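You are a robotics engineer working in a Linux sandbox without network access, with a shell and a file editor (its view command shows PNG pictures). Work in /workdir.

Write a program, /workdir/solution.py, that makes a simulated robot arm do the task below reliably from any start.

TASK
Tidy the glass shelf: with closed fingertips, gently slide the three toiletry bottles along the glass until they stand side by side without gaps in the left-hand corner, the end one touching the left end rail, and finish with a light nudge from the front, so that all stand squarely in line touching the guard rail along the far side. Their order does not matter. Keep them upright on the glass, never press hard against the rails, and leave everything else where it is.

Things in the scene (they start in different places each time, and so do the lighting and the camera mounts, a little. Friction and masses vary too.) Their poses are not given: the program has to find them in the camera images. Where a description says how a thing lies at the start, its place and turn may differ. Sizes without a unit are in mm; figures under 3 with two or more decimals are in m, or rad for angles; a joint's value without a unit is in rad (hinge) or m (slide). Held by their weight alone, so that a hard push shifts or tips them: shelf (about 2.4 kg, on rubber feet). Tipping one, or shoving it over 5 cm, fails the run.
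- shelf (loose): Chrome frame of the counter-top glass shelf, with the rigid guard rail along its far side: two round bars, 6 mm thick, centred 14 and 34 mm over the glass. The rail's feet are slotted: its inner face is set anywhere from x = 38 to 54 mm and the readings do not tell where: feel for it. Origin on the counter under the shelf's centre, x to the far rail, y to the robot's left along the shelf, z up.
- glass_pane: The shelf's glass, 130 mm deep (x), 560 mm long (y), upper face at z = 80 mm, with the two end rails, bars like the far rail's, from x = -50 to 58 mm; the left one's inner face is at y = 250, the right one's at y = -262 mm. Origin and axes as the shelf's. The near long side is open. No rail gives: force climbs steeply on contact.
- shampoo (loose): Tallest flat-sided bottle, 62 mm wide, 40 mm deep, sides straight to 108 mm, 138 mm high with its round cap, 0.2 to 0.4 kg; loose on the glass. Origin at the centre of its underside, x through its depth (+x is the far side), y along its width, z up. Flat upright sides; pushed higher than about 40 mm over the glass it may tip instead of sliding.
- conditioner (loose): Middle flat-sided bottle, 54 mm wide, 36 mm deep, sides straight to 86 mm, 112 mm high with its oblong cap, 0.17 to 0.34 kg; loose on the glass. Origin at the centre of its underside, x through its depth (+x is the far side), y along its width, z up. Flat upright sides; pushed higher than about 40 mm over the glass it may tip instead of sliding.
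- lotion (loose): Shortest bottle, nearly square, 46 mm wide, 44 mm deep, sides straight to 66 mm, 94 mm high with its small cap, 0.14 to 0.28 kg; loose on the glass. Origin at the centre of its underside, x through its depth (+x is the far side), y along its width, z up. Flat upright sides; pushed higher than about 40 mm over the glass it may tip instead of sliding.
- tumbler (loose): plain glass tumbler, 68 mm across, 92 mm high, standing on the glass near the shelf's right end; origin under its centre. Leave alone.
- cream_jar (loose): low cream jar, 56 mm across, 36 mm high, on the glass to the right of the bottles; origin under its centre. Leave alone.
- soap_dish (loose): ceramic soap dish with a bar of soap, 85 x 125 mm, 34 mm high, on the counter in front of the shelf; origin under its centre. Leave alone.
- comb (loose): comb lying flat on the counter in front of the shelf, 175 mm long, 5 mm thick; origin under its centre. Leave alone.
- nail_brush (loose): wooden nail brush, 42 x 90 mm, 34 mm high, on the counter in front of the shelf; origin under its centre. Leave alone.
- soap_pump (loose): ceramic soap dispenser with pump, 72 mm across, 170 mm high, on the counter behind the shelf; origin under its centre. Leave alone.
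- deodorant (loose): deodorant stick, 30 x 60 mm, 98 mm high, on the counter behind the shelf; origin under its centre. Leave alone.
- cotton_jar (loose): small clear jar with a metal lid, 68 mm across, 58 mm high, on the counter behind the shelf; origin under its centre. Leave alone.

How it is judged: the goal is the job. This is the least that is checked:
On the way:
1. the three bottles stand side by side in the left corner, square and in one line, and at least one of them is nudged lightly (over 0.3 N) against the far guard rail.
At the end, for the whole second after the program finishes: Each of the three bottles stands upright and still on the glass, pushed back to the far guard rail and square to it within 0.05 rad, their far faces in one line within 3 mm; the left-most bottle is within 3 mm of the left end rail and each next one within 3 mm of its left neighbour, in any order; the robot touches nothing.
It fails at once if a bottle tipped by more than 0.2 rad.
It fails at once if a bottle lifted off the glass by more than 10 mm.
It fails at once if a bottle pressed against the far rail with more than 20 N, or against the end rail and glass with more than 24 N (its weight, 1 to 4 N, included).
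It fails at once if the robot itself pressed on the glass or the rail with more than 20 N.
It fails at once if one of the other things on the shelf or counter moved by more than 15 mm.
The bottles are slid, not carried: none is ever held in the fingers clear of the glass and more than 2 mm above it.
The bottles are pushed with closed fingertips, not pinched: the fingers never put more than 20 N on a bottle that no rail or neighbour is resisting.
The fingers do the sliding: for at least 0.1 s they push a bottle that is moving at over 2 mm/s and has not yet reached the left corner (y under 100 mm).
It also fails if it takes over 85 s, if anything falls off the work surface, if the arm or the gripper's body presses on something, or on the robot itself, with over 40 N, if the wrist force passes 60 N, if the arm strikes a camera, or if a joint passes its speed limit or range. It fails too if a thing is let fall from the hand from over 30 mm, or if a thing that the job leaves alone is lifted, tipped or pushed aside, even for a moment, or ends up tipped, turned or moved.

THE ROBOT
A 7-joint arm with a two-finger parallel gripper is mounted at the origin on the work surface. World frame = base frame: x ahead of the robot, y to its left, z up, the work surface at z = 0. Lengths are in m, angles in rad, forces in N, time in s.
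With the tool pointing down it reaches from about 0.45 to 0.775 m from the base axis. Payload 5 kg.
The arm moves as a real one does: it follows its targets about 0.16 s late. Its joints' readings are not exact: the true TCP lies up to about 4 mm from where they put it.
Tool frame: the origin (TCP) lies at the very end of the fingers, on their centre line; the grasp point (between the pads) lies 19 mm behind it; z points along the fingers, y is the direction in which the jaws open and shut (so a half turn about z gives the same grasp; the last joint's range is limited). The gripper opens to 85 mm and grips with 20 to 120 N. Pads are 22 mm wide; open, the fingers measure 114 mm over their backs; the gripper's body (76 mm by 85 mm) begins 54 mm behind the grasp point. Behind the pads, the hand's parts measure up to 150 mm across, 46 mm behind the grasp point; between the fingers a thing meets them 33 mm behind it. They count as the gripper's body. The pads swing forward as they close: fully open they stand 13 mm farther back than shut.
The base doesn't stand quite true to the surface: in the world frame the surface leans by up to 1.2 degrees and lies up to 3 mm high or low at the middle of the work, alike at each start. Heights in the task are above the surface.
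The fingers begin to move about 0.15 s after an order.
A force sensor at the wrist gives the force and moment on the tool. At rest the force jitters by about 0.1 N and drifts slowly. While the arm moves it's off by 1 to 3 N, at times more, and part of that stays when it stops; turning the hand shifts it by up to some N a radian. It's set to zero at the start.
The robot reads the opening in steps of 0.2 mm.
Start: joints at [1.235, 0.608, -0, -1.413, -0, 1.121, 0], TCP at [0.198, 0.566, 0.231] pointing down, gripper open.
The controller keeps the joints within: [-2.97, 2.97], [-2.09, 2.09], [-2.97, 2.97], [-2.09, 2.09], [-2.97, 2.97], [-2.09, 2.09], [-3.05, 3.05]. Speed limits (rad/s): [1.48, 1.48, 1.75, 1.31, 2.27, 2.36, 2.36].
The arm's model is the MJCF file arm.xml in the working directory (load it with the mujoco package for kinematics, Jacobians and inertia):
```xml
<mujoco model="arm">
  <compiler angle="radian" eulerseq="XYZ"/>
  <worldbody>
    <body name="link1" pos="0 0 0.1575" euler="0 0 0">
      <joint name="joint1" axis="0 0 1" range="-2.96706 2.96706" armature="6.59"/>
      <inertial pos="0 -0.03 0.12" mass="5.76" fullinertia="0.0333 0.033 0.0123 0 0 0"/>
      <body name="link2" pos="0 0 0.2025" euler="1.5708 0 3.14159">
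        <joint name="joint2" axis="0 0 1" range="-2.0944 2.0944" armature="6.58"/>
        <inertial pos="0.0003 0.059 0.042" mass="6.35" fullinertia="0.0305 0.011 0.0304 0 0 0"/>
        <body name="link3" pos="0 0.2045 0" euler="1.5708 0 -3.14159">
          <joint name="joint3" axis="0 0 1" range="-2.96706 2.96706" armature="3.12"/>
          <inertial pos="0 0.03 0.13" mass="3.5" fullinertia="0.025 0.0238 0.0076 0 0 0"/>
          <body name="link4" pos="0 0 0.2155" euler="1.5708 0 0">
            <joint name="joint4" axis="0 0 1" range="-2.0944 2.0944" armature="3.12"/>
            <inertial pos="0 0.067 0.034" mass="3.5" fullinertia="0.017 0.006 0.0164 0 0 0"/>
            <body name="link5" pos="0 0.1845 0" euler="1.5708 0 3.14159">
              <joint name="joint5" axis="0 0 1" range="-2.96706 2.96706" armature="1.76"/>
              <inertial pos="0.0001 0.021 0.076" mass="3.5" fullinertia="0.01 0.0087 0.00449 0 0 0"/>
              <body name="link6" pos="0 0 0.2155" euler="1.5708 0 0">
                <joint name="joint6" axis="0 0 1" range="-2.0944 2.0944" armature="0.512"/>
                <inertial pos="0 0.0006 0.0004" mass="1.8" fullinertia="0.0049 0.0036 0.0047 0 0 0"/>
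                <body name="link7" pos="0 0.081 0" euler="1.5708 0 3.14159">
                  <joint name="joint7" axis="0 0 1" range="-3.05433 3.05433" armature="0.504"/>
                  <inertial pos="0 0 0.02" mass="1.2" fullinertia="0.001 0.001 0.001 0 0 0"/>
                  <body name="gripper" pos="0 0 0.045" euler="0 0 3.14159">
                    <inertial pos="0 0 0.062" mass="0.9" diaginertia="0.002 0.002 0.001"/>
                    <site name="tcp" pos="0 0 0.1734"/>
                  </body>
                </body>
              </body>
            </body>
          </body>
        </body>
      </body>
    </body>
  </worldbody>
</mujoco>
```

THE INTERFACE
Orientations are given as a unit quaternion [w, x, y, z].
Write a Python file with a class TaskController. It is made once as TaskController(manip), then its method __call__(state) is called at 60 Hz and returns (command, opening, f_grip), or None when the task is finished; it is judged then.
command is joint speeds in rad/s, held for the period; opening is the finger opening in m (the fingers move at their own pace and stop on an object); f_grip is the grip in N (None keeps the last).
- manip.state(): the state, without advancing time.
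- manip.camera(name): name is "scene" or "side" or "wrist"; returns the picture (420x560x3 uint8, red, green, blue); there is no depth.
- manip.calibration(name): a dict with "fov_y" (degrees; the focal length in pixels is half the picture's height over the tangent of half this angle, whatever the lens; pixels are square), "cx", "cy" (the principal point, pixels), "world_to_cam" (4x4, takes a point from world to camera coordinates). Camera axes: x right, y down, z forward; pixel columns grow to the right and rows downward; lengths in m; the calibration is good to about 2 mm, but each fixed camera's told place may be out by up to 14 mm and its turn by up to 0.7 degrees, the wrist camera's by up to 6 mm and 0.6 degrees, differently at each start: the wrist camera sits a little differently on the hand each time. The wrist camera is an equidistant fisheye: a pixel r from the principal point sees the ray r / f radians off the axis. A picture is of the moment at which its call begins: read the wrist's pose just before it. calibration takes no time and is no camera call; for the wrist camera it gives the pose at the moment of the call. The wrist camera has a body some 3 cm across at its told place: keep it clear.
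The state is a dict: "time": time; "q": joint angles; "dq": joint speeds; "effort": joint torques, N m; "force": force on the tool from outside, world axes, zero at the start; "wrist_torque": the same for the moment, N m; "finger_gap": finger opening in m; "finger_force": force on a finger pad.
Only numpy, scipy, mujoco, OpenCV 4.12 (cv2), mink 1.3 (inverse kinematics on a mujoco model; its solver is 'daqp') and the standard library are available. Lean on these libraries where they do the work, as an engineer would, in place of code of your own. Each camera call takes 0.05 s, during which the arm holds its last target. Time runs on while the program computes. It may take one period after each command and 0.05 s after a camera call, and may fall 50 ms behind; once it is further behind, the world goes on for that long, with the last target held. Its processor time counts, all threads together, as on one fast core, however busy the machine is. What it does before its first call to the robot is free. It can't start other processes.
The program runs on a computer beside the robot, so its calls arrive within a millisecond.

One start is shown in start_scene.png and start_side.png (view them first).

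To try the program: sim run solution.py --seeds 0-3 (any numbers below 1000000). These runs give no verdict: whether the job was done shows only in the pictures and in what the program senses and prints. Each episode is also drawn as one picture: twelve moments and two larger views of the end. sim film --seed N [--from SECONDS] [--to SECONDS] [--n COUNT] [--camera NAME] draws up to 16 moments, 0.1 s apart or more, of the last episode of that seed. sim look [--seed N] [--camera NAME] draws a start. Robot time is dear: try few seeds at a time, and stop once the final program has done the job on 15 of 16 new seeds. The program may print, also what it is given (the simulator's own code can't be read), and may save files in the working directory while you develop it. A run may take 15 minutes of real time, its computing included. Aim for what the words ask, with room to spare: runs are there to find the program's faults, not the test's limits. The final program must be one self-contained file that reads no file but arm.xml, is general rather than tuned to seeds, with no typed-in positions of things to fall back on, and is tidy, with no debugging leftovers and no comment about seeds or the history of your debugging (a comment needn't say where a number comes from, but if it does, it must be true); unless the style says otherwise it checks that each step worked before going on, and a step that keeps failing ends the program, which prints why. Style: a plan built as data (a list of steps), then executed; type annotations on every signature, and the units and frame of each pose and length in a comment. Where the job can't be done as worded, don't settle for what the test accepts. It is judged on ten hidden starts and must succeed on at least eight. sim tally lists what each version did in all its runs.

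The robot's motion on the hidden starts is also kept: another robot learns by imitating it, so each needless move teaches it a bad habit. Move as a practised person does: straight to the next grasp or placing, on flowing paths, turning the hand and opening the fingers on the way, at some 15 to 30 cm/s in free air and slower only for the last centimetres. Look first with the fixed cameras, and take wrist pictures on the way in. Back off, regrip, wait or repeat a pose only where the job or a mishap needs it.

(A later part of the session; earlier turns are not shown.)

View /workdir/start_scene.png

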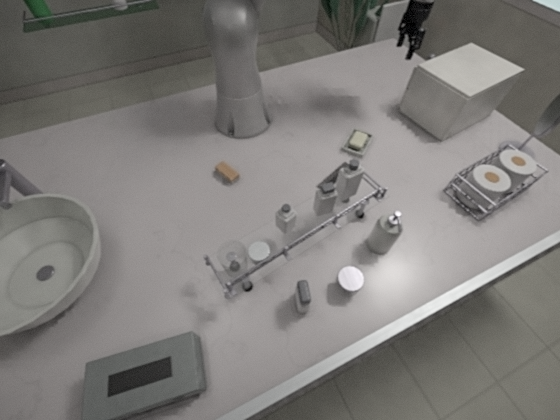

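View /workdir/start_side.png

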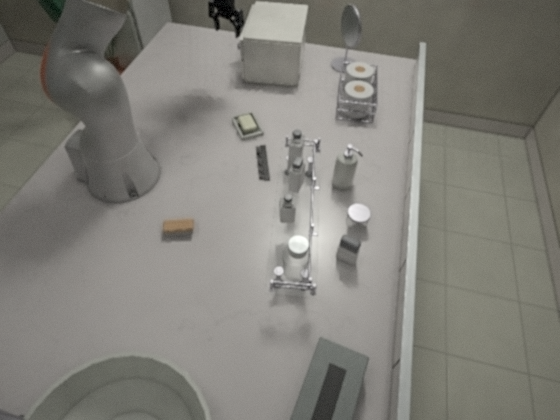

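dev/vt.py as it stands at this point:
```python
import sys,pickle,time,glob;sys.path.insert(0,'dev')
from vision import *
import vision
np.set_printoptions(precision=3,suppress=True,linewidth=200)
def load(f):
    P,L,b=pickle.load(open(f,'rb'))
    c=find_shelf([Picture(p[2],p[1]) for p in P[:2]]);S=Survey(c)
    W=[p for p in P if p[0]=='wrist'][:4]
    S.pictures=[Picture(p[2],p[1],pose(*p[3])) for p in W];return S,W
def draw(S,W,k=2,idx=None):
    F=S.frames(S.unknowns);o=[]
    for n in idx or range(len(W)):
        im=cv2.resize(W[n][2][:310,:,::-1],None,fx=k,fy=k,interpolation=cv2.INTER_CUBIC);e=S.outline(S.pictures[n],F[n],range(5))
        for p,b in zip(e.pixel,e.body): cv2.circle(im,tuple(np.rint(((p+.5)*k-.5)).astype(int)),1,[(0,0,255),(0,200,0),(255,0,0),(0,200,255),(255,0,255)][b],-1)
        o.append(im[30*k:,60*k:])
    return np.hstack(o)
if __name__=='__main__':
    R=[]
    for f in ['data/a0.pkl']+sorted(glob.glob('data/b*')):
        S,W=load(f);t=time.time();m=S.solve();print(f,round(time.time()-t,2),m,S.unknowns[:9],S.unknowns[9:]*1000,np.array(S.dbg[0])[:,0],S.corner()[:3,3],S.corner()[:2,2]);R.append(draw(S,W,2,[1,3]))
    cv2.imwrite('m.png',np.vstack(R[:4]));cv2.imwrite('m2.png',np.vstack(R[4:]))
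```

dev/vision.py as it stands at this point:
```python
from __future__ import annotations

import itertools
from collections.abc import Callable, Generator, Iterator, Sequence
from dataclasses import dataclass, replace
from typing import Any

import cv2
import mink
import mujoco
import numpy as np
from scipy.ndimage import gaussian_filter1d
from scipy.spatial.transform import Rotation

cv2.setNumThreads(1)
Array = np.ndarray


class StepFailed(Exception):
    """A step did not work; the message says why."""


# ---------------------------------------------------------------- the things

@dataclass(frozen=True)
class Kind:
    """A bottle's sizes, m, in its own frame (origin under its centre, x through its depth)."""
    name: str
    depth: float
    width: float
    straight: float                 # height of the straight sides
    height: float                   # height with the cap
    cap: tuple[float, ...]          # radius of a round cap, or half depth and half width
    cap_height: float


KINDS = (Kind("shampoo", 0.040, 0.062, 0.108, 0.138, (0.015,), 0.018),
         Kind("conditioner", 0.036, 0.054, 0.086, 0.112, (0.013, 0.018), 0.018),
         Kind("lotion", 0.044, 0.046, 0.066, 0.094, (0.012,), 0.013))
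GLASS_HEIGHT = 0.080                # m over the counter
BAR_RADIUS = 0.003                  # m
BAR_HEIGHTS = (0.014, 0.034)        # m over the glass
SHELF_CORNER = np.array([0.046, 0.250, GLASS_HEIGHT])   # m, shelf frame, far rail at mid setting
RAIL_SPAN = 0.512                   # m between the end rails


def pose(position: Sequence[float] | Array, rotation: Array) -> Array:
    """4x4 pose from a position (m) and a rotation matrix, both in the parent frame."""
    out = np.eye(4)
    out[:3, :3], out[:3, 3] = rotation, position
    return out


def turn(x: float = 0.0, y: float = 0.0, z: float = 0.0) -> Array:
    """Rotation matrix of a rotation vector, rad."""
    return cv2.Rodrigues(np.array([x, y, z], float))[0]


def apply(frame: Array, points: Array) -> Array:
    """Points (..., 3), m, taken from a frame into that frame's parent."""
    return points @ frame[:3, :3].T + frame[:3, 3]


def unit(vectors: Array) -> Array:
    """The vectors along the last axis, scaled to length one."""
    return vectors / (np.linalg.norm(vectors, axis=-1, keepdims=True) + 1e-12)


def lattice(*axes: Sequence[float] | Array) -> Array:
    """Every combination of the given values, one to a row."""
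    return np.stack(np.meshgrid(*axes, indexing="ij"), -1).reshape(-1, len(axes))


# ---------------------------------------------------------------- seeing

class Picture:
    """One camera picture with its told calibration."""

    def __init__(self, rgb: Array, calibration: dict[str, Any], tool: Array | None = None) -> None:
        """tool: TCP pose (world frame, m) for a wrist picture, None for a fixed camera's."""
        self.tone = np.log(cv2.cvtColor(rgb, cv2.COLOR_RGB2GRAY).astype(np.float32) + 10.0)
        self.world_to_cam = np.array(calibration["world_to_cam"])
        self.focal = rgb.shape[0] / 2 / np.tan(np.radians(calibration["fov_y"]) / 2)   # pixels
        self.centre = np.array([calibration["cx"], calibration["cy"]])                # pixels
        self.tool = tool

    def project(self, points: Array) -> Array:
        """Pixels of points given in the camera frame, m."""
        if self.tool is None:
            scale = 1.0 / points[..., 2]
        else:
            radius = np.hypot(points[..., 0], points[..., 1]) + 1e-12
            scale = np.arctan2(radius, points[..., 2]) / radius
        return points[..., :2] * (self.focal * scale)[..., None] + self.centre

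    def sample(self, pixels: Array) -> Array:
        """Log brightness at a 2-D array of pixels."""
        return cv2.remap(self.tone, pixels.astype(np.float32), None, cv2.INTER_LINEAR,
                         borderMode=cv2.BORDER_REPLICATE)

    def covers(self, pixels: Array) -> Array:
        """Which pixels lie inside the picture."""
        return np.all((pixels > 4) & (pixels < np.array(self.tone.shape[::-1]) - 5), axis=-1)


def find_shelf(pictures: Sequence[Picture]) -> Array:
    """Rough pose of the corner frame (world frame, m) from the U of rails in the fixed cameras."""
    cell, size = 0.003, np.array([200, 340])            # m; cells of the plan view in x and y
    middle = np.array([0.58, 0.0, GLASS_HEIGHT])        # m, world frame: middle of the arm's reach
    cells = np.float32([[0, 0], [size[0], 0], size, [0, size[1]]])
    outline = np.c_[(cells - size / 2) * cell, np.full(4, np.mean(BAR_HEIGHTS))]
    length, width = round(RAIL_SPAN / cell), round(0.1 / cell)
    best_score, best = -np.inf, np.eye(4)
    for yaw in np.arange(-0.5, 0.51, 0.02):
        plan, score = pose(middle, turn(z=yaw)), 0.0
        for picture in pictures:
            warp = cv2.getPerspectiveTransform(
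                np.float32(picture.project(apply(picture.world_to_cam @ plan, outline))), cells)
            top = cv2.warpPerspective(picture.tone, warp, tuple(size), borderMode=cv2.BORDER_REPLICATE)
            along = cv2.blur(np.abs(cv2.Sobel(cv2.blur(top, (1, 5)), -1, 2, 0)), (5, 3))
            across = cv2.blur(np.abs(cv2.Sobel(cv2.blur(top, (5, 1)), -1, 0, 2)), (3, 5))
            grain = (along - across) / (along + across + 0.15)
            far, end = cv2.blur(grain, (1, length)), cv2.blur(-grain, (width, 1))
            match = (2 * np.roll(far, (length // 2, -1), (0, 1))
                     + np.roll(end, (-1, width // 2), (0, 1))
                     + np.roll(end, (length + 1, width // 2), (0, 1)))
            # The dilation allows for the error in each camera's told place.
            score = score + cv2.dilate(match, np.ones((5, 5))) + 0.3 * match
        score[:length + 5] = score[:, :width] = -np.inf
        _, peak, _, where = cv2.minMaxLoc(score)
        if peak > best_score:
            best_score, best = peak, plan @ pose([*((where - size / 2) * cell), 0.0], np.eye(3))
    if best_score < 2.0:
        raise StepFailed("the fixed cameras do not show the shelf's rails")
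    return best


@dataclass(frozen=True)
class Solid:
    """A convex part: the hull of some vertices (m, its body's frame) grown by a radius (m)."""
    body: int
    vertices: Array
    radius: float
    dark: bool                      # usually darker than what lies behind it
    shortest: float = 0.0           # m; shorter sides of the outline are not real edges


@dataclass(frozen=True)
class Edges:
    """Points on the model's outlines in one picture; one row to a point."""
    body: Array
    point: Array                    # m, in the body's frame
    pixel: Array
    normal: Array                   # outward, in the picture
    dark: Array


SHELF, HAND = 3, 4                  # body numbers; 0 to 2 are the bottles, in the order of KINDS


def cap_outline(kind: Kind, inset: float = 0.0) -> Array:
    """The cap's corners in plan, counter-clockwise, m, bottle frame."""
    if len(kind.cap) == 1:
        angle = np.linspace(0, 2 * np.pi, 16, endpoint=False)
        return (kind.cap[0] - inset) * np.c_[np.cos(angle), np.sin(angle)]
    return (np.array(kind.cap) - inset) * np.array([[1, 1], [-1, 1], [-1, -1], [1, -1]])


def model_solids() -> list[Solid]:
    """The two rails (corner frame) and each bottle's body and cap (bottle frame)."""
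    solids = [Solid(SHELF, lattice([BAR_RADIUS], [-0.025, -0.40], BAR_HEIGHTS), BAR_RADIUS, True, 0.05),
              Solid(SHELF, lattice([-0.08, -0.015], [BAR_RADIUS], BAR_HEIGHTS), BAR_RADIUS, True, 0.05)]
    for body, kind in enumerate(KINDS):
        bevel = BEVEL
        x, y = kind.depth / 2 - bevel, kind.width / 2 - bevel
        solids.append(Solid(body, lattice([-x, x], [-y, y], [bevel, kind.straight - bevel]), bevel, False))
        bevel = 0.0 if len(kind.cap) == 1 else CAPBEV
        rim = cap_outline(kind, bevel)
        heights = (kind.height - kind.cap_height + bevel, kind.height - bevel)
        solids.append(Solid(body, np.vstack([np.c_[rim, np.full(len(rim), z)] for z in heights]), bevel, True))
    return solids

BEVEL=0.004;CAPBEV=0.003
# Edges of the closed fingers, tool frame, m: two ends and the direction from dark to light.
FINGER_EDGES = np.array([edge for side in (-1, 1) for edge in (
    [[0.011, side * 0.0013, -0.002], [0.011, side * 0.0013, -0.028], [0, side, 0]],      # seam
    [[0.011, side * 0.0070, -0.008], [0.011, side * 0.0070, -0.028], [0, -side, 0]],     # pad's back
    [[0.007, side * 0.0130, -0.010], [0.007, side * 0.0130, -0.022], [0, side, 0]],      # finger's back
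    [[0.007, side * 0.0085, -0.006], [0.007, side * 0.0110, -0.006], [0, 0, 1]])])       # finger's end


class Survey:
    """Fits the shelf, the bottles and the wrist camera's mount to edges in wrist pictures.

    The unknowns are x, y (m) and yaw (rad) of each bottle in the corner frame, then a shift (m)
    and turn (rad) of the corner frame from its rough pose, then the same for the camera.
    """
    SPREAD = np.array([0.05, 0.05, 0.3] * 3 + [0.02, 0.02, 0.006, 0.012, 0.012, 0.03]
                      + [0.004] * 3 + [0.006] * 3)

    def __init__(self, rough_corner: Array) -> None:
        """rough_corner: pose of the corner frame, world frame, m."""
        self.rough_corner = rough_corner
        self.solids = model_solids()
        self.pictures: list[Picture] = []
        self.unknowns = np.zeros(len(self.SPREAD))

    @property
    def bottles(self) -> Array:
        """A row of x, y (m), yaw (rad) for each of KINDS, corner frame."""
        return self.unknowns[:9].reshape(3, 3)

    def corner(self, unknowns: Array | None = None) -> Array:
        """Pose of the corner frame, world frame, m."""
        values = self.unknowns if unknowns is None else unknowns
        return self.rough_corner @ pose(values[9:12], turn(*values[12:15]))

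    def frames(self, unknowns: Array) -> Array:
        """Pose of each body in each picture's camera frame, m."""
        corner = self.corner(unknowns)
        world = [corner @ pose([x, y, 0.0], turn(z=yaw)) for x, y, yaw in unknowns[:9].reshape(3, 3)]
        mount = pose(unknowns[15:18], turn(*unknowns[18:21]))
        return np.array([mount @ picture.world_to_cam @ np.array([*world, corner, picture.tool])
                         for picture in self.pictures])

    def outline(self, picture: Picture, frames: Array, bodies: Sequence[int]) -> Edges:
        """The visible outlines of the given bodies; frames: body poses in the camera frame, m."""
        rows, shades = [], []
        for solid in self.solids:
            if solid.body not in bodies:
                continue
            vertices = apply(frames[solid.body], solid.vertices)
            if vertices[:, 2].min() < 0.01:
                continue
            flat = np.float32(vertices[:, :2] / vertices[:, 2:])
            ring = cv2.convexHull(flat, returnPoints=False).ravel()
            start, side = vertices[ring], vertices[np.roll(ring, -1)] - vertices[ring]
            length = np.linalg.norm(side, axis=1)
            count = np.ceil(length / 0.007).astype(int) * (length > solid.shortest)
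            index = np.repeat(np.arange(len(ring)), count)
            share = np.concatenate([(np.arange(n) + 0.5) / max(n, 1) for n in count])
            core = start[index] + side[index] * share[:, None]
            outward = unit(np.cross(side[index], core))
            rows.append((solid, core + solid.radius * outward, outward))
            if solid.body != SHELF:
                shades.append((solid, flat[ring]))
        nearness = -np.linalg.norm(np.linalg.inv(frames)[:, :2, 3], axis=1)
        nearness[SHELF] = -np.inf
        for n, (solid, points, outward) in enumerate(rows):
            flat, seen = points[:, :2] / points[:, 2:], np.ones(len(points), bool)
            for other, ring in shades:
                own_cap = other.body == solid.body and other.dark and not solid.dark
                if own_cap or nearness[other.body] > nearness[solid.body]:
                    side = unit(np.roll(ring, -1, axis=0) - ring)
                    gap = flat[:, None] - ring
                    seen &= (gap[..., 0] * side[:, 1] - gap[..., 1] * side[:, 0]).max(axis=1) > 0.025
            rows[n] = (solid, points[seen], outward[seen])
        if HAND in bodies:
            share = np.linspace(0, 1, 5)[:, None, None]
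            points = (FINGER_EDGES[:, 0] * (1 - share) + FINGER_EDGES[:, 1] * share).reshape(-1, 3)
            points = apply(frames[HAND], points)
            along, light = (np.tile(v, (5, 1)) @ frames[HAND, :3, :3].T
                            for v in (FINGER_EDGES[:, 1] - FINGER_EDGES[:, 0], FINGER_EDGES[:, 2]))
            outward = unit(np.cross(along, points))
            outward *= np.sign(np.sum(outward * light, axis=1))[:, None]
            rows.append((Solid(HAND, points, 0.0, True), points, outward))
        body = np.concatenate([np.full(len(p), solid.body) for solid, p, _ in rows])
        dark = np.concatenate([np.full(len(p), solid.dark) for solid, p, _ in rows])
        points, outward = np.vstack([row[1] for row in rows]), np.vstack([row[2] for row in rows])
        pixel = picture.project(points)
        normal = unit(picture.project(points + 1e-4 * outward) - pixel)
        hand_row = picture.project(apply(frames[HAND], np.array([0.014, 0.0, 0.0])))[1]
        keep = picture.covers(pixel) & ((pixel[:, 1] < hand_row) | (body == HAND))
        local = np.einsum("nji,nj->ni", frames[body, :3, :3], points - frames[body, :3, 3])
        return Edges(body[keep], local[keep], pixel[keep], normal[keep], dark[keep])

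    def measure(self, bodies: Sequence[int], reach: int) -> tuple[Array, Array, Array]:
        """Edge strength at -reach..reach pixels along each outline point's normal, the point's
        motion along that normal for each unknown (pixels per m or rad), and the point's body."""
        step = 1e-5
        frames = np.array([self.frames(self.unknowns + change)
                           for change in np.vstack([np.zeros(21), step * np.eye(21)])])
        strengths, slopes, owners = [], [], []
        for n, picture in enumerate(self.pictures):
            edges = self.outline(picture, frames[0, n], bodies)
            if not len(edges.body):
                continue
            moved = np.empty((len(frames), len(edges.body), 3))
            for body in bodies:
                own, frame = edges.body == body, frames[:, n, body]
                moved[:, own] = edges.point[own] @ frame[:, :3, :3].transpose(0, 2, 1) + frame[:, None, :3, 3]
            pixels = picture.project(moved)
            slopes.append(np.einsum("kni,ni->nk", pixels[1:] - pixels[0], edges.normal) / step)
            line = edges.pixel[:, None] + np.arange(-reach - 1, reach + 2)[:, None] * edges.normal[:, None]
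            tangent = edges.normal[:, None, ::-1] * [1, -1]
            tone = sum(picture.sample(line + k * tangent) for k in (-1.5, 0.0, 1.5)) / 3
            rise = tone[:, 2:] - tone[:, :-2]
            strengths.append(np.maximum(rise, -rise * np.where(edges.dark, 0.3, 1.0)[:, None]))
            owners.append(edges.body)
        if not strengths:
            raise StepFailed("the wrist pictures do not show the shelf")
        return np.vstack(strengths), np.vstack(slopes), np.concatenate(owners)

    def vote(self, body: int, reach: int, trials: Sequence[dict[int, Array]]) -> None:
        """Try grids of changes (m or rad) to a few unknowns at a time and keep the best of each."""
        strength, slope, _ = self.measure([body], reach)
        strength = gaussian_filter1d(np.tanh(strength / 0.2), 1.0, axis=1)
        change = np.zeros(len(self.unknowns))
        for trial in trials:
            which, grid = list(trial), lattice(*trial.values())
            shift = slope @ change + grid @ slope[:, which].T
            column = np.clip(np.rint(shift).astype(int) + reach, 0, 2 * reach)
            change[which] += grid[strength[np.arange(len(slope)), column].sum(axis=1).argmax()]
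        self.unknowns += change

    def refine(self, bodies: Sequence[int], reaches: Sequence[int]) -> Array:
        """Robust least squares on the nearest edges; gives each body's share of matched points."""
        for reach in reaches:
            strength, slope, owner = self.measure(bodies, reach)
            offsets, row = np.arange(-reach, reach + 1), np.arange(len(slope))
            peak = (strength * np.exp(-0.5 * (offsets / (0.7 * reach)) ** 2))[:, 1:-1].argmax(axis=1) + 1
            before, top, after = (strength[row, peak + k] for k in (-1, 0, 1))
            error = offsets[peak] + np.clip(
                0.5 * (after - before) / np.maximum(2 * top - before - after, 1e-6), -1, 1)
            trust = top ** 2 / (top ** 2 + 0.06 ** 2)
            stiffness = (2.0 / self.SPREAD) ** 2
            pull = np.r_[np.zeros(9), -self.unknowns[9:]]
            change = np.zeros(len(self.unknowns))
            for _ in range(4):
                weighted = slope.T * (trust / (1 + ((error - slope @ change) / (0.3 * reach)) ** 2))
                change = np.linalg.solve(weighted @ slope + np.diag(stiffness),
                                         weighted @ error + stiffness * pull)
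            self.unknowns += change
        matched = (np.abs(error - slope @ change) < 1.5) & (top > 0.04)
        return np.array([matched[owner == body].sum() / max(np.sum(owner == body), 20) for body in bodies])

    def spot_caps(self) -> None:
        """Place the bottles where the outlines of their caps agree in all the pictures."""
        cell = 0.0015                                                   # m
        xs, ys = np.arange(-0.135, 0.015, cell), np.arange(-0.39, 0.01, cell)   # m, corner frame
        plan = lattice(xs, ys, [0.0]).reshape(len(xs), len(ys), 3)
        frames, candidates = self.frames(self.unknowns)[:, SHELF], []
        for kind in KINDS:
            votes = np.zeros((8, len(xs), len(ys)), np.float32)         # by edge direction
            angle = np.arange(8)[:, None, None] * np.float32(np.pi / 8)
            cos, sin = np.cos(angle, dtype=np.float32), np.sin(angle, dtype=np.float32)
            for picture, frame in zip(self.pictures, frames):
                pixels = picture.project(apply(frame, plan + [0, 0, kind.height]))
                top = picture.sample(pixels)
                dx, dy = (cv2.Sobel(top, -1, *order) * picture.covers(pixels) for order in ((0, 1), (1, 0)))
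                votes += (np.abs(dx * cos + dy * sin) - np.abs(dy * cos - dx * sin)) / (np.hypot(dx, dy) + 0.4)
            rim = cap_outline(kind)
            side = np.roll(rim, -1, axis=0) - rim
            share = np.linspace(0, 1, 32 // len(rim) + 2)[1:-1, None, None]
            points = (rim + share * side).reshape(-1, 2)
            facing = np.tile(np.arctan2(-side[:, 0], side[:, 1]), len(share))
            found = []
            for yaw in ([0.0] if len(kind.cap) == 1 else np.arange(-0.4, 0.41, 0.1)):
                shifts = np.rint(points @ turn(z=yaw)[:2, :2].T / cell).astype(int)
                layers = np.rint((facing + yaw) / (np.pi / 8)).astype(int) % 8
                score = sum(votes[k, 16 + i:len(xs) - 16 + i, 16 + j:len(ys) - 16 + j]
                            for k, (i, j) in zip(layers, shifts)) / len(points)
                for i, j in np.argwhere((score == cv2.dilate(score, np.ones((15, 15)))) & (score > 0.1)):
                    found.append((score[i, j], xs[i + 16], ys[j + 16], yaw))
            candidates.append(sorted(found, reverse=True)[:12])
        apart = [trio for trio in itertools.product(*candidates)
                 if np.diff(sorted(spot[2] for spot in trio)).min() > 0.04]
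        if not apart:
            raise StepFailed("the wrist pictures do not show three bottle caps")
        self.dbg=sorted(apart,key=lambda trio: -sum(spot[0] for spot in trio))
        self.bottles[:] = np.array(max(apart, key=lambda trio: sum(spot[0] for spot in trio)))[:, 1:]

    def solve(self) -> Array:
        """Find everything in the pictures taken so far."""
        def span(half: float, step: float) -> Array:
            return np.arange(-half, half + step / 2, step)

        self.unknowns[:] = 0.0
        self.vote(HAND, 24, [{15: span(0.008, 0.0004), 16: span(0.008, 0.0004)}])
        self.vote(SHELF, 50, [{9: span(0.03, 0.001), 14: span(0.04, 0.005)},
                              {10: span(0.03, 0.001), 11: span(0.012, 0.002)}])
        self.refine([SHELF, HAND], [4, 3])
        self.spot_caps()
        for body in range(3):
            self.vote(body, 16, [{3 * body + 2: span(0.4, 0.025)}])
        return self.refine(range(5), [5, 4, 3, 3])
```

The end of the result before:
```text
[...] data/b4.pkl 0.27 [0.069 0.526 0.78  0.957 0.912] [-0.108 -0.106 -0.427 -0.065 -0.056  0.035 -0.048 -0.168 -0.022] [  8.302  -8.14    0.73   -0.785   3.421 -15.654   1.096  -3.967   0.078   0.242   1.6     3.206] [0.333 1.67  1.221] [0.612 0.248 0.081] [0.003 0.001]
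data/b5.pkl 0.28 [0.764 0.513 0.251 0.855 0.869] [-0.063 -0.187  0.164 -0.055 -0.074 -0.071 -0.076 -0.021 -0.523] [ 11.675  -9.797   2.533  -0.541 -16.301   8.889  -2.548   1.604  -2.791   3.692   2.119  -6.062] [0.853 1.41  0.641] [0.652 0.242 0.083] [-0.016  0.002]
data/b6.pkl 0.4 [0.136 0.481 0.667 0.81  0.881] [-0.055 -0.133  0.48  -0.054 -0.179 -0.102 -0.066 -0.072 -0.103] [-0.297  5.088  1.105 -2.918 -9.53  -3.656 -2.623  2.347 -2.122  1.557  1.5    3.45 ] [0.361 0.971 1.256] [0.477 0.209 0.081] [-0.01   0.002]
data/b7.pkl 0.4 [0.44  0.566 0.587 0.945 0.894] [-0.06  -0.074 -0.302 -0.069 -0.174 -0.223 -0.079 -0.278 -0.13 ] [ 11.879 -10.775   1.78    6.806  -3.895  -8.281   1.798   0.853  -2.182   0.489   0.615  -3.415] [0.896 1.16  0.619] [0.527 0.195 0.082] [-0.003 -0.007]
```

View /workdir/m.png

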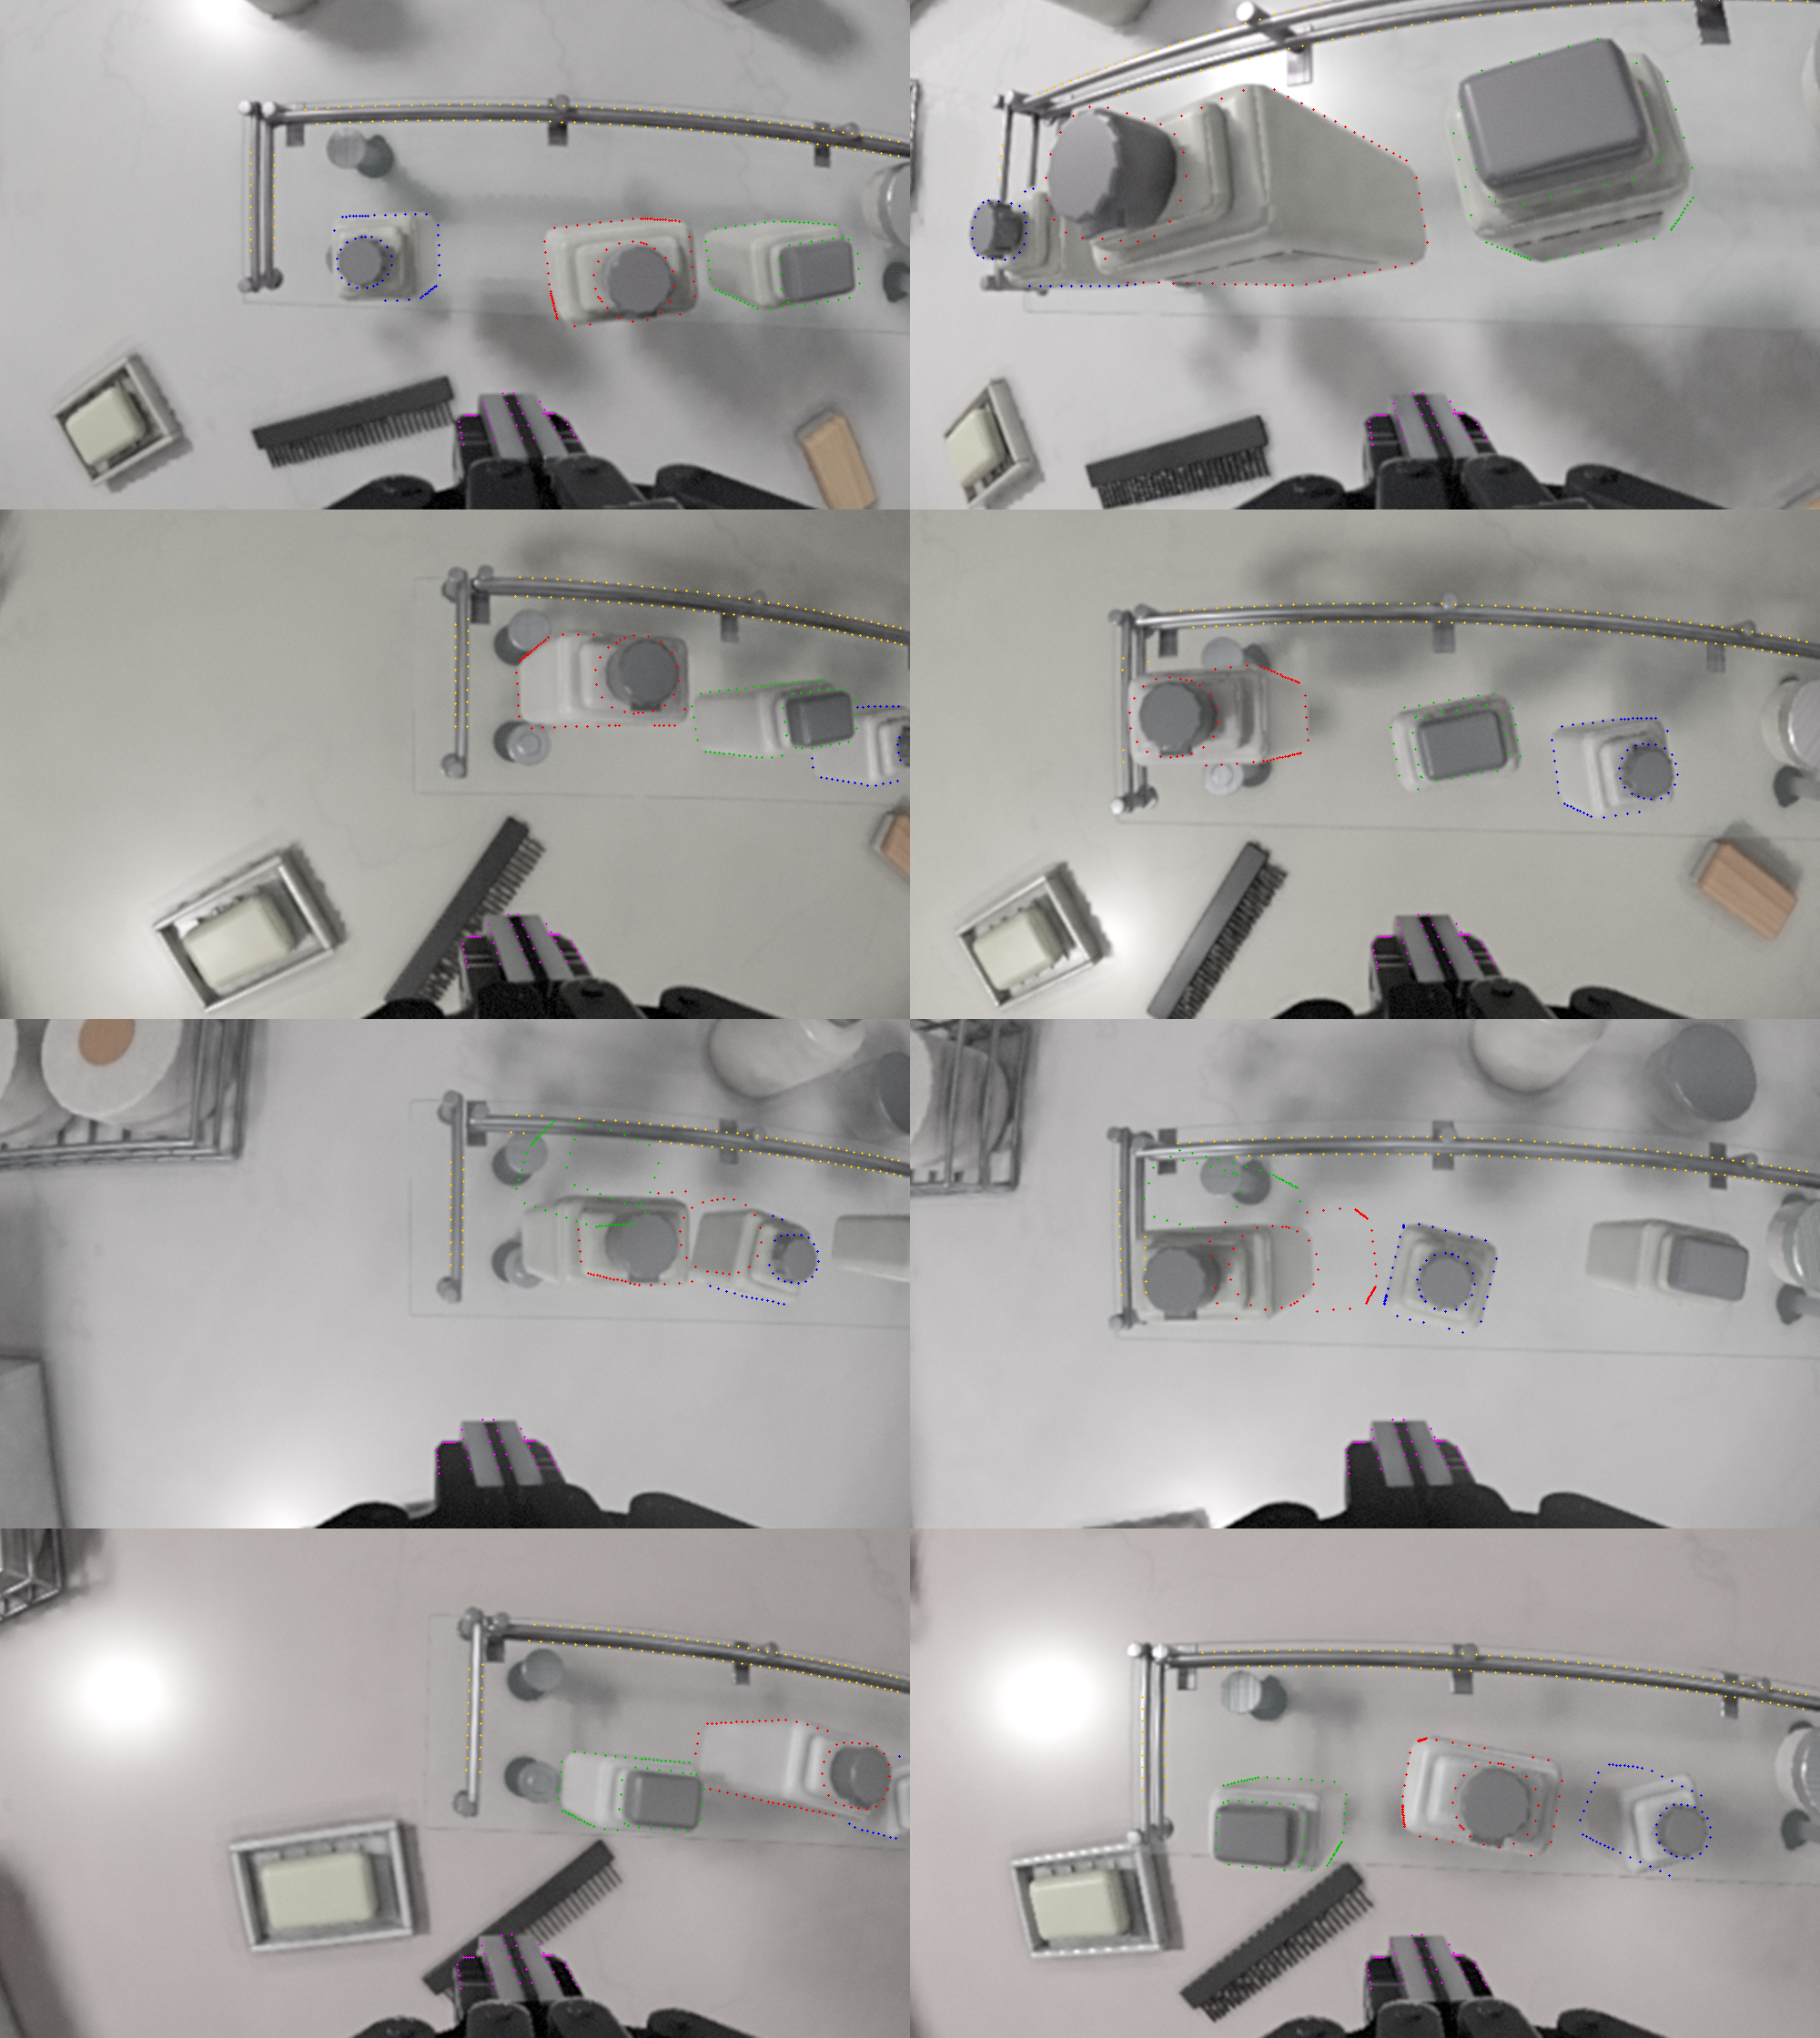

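```bash
cd /workdir; python - <<'E'
s=open('dev/vision.py').read()
def rep(a,b,new):
    global s
    i=s.index(a);j=s.index(b,i);s=s[:i]+new+s[j:]
rep('    cap: tuple','GLASS_HEIGHT =','''    cap: tuple[float, ...]          # radius of a round cap, or half depth and half width
    cap_height: float
    shoulder: tuple[float, ...]     # half depth, half width and top of the step under the cap


KINDS = (Kind("shampoo", 0.040, 0.062, 0.108, 0.138, (0.014,), 0.016, (0.015, 0.023, 0.117)),
         Kind("conditioner", 0.036, 0.054, 0.086, 0.112, (0.012, 0.017), 0.016, (0.014, 0.021, 0.094)),
         Kind("lotion", 0.044, 0.046, 0.066, 0.094, (0.011,), 0.012, (0.016, 0.017, 0.075)))
''')
rep('    shortest: float','@dataclass','\n\n')
rep('def model_solids','# Edges of the closed','''def model_solids() -> list[Solid]:
    """The rails' bars (corner frame) and each bottle's parts (bottle frame), from the top down."""
    solids = []
    for z in BAR_HEIGHTS[::-1]:
        solids.append(Solid(SHELF, lattice([BAR_RADIUS], [-0.025, -0.40], [z]), BAR_RADIUS, True))
        solids.append(Solid(SHELF, lattice([-0.08, -0.015], [BAR_RADIUS], [z]), BAR_RADIUS, True))
    for body, kind in enumerate(KINDS):
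        bevel = 0.0 if len(kind.cap) == 1 else BEVEL
        rim = cap_outline(kind, bevel)
        heights = (kind.height - kind.cap_height + bevel, kind.height - bevel)
        solids.append(Solid(body, np.vstack([np.c_[rim, np.full(len(rim), z)] for z in heights]), bevel, True))
        for bottom, corner in ((kind.straight, kind.shoulder),
                               (BEVEL, (kind.depth / 2, kind.width / 2, kind.straight))):
            x, y, top = np.array(corner) - BEVEL
            solids.append(Solid(body, lattice([-x, x], [-y, y], [bottom, top]), BEVEL, False))
    return solids


BEVEL = 0.003                       # m, rounding of the bottles' edges
''')
rep('        rows, shades = [], []','        if HAND in bodies','''        nearness = -np.linalg.norm(np.linalg.inv(frames)[:, :2, 3], axis=1)
        nearness[SHELF] = -np.inf
        rows, shades = [], []
        for solid in sorted(self.solids, key=lambda part: -nearness[part.body]):
            vertices = apply(frames[solid.body], solid.vertices)
            if solid.body not in bodies or vertices[:, 2].min() < 0.01:
                continue
            flat = np.float32(vertices[:, :2] / vertices[:, 2:])
            ring = vertices[cv2.convexHull(flat, returnPoints=False).ravel()]
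            after = np.roll(ring, -1, axis=0)
            facing = unit(np.cross(after - ring, ring))
            count = np.ceil(np.linalg.norm(unit(after) - unit(ring), axis=1) / 0.025).astype(int)
            side = np.repeat(np.arange(len(ring)), count)
            share = np.concatenate([(np.arange(n) + 0.5) / max(n, 1) for n in count])[:, None]
            points = ring[side] * (1 - share) + after[side] * share + solid.radius * facing[side]
            seen = np.ones(len(points), bool)
            for planes, radius in shades:
                seen &= (points @ planes.T).max(axis=1) > radius + 0.0015
            rows.append((solid, points[seen], facing[side][seen]))
            shades.append((facing, solid.radius))
''')
rep('            votes = np.zeros((8','        apart = [','''            votes = np.zeros((16, len(xs), len(ys)), np.float32)        # by direction to the light side
            for picture, frame in zip(self.pictures, frames):
                pixels = picture.project(apply(frame, plan + [0, 0, kind.height]))
                top, inside = picture.sample(pixels), picture.covers(pixels)
                dx, dy = (cv2.Sobel(top, -1, *order) * inside for order in ((0, 1), (1, 0)))
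                size, angle = cv2.cartToPolar(dx, dy)
                votes[np.rint(angle / (np.pi / 8)).astype(int) % 16, rows, columns] += size / (size + 0.4)
            votes = votes + 0.7 * (np.roll(votes, 1, axis=0) + np.roll(votes, -1, axis=0))
            votes = votes + 0.3 * np.roll(votes, 8, axis=0)
            rim = cap_outline(kind)
            side = np.roll(rim, -1, axis=0) - rim
            share = np.linspace(0, 1, 32 // len(rim) + 2)[1:-1, None]
            points = (rim[:, None] + share * side[:, None]).reshape(-1, 2)
            facing = np.repeat(np.arctan2(-side[:, 0], side[:, 1]), len(share))
            found = []
            for yaw in ([0.0] if len(kind.cap) == 1 else np.arange(-0.4, 0.41, 0.1)):
                shifts = np.rint(points @ turn(z=yaw)[:2, :2].T / cell).astype(int)
                layers = np.rint((facing + yaw) / (np.pi / 8)).astype(int) % 16
                support = np.array([votes[k, 16 + i:len(xs) - 16 + i, 16 + j:len(ys) - 16 + j]
                                    for k, (i, j) in zip(layers, shifts)])
                # All four quarters of the rim must show.
                score = support.reshape(4, -1, *support.shape[1:]).mean(axis=1).prod(axis=0) ** 0.25
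                for i, j in np.argwhere((score == cv2.dilate(score, np.ones((15, 15)))) & (score > 0.2)):
                    found.append((score[i, j], xs[i + 16], ys[j + 16], yaw))
            candidates.append(sorted(found, reverse=True)[:12])
''')
s=s.replace("        frames, candidates = self","        rows, columns = np.indices(plan.shape[:2])\n        frames, candidates = self")
open('dev/vision.py','w').write(s)
E
OMP_NUM_THREADS=1 python dev/vt.py
```

View /workdir/m.png

```text
data/a0.pkl 0.32 [0.575 0.732 0.716 0.758 0.887] [-0.078 -0.197  0.104 -0.07  -0.289  0.206 -0.077 -0.079  0.046] [ -4.139  -6.638   4.213  -2.13  -19.824   0.524   0.463   0.591  -0.286  -4.789  -0.264  -4.321] [1.434 1.569 1.16 ] [0.609 0.085 0.084] [-0.02   0.003]
data/b0.pkl 0.28 [0.672 0.714 0.788 0.825 0.938] [-0.055 -0.064  0.056 -0.065 -0.17   0.187 -0.074 -0.258  0.187] [11.314 -0.686  0.559  4.719 -9.6   -4.998  1.761  3.97  -1.994 -0.023 -1.72  -3.018] [1.374 1.407 0.749] [0.551 0.089 0.081] [-0.01  -0.003]
data/b1.pkl 0.28 [0.235 0.42  0.726 0.733 0.931] [-0.059 -0.101  0.083 -0.059 -0.06   0.077 -0.064 -0.166 -0.197] [-5.395 -3.878  2.444  0.497 -4.212 11.246 -4.669  2.983 -1.93   0.508  0.39  -4.897] [0.67  0.912 1.208] [0.669 0.321 0.082] [-0.004 -0.001]
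data/b2.pkl 0.27 [0.647 0.637 0.581 0.679 0.894] [-0.062 -0.167 -0.132 -0.081 -0.075 -0.027 -0.072 -0.264 -0.414] [ -0.877 -12.438   1.806  -0.459 -15.413 -21.096  -0.043   4.699   0.224   1.599   4.136   5.059] [1.067 1.908 0.672] [0.525 0.151 0.082] [-0.015  0.002]
data/b3.pkl 0.28 [0.151 0.663 0.738 0.796 0.938] [-0.077 -0.022  0.082 -0.073 -0.08  -0.032 -0.065 -0.167  0.272] [ 8.857 -2.286  1.66   1.205 -0.698 -4.142 -1.086 -1.77   1.706  1.583  2.02  -7.757] [0.52  2.066 1.438] [0.774 0.134 0.082] [-0.001 -0.001]
data/b4.pkl 0.35 [0.152 0.621 0.767 0.899 0.919] [-0.05  -0.102  0.209 -0.064 -0.056 -0.026 -0.047 -0.168 -0.049] [  7.843  -8.17    0.229  -0.805  -6.766 -14.629   1.258  -3.744  -0.508   2.048  -0.331   2.892] [0.534 2.158 1.387] [0.612 0.248 0.08 ] [-0.007  0.001]
data/b5.pkl 0.31 [0.702 0.687 0.208 0.685 0.869] [-0.06  -0.186  0.162 -0.051 -0.076 -0.132 -0.075 -0.023 -0.397] [  9.069  -8.636   1.144  -4.826 -24.145   7.781  -2.637   1.738  -2.327   4.662   3.968  -3.175] [1.2   1.915 0.719] [0.65  0.244 0.081] [-0.024  0.007]
data/b6.pkl 0.32 [0.159 0.653 0.67  0.718 0.887] [-0.055 -0.131  0.423 -0.054 -0.18  -0.176 -0.067 -0.071 -0.143] [-0.072  4.581  0.798  0.236 -5.473 -4.292 -2.591  2.278 -2.087  0.561  0.656  0.238] [0.523 1.094 1.371] [0.478 0.208 0.081] [-0.005 -0.001]
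data/b7.pkl 0.31 [0.534 0.56  0.402 0.853 0.9  ] [-0.06  -0.074 -0.186 -0.069 -0.173 -0.243 -0.079 -0.277 -0.648] [11.78  -9.43   0.715 -2.006 -5.016 -7.705  1.49   0.72  -2.4    0.277  3.012 -0.619] [0.969 1.248 0.593] [0.527 0.196 0.081] [-0.005  0.002]
```

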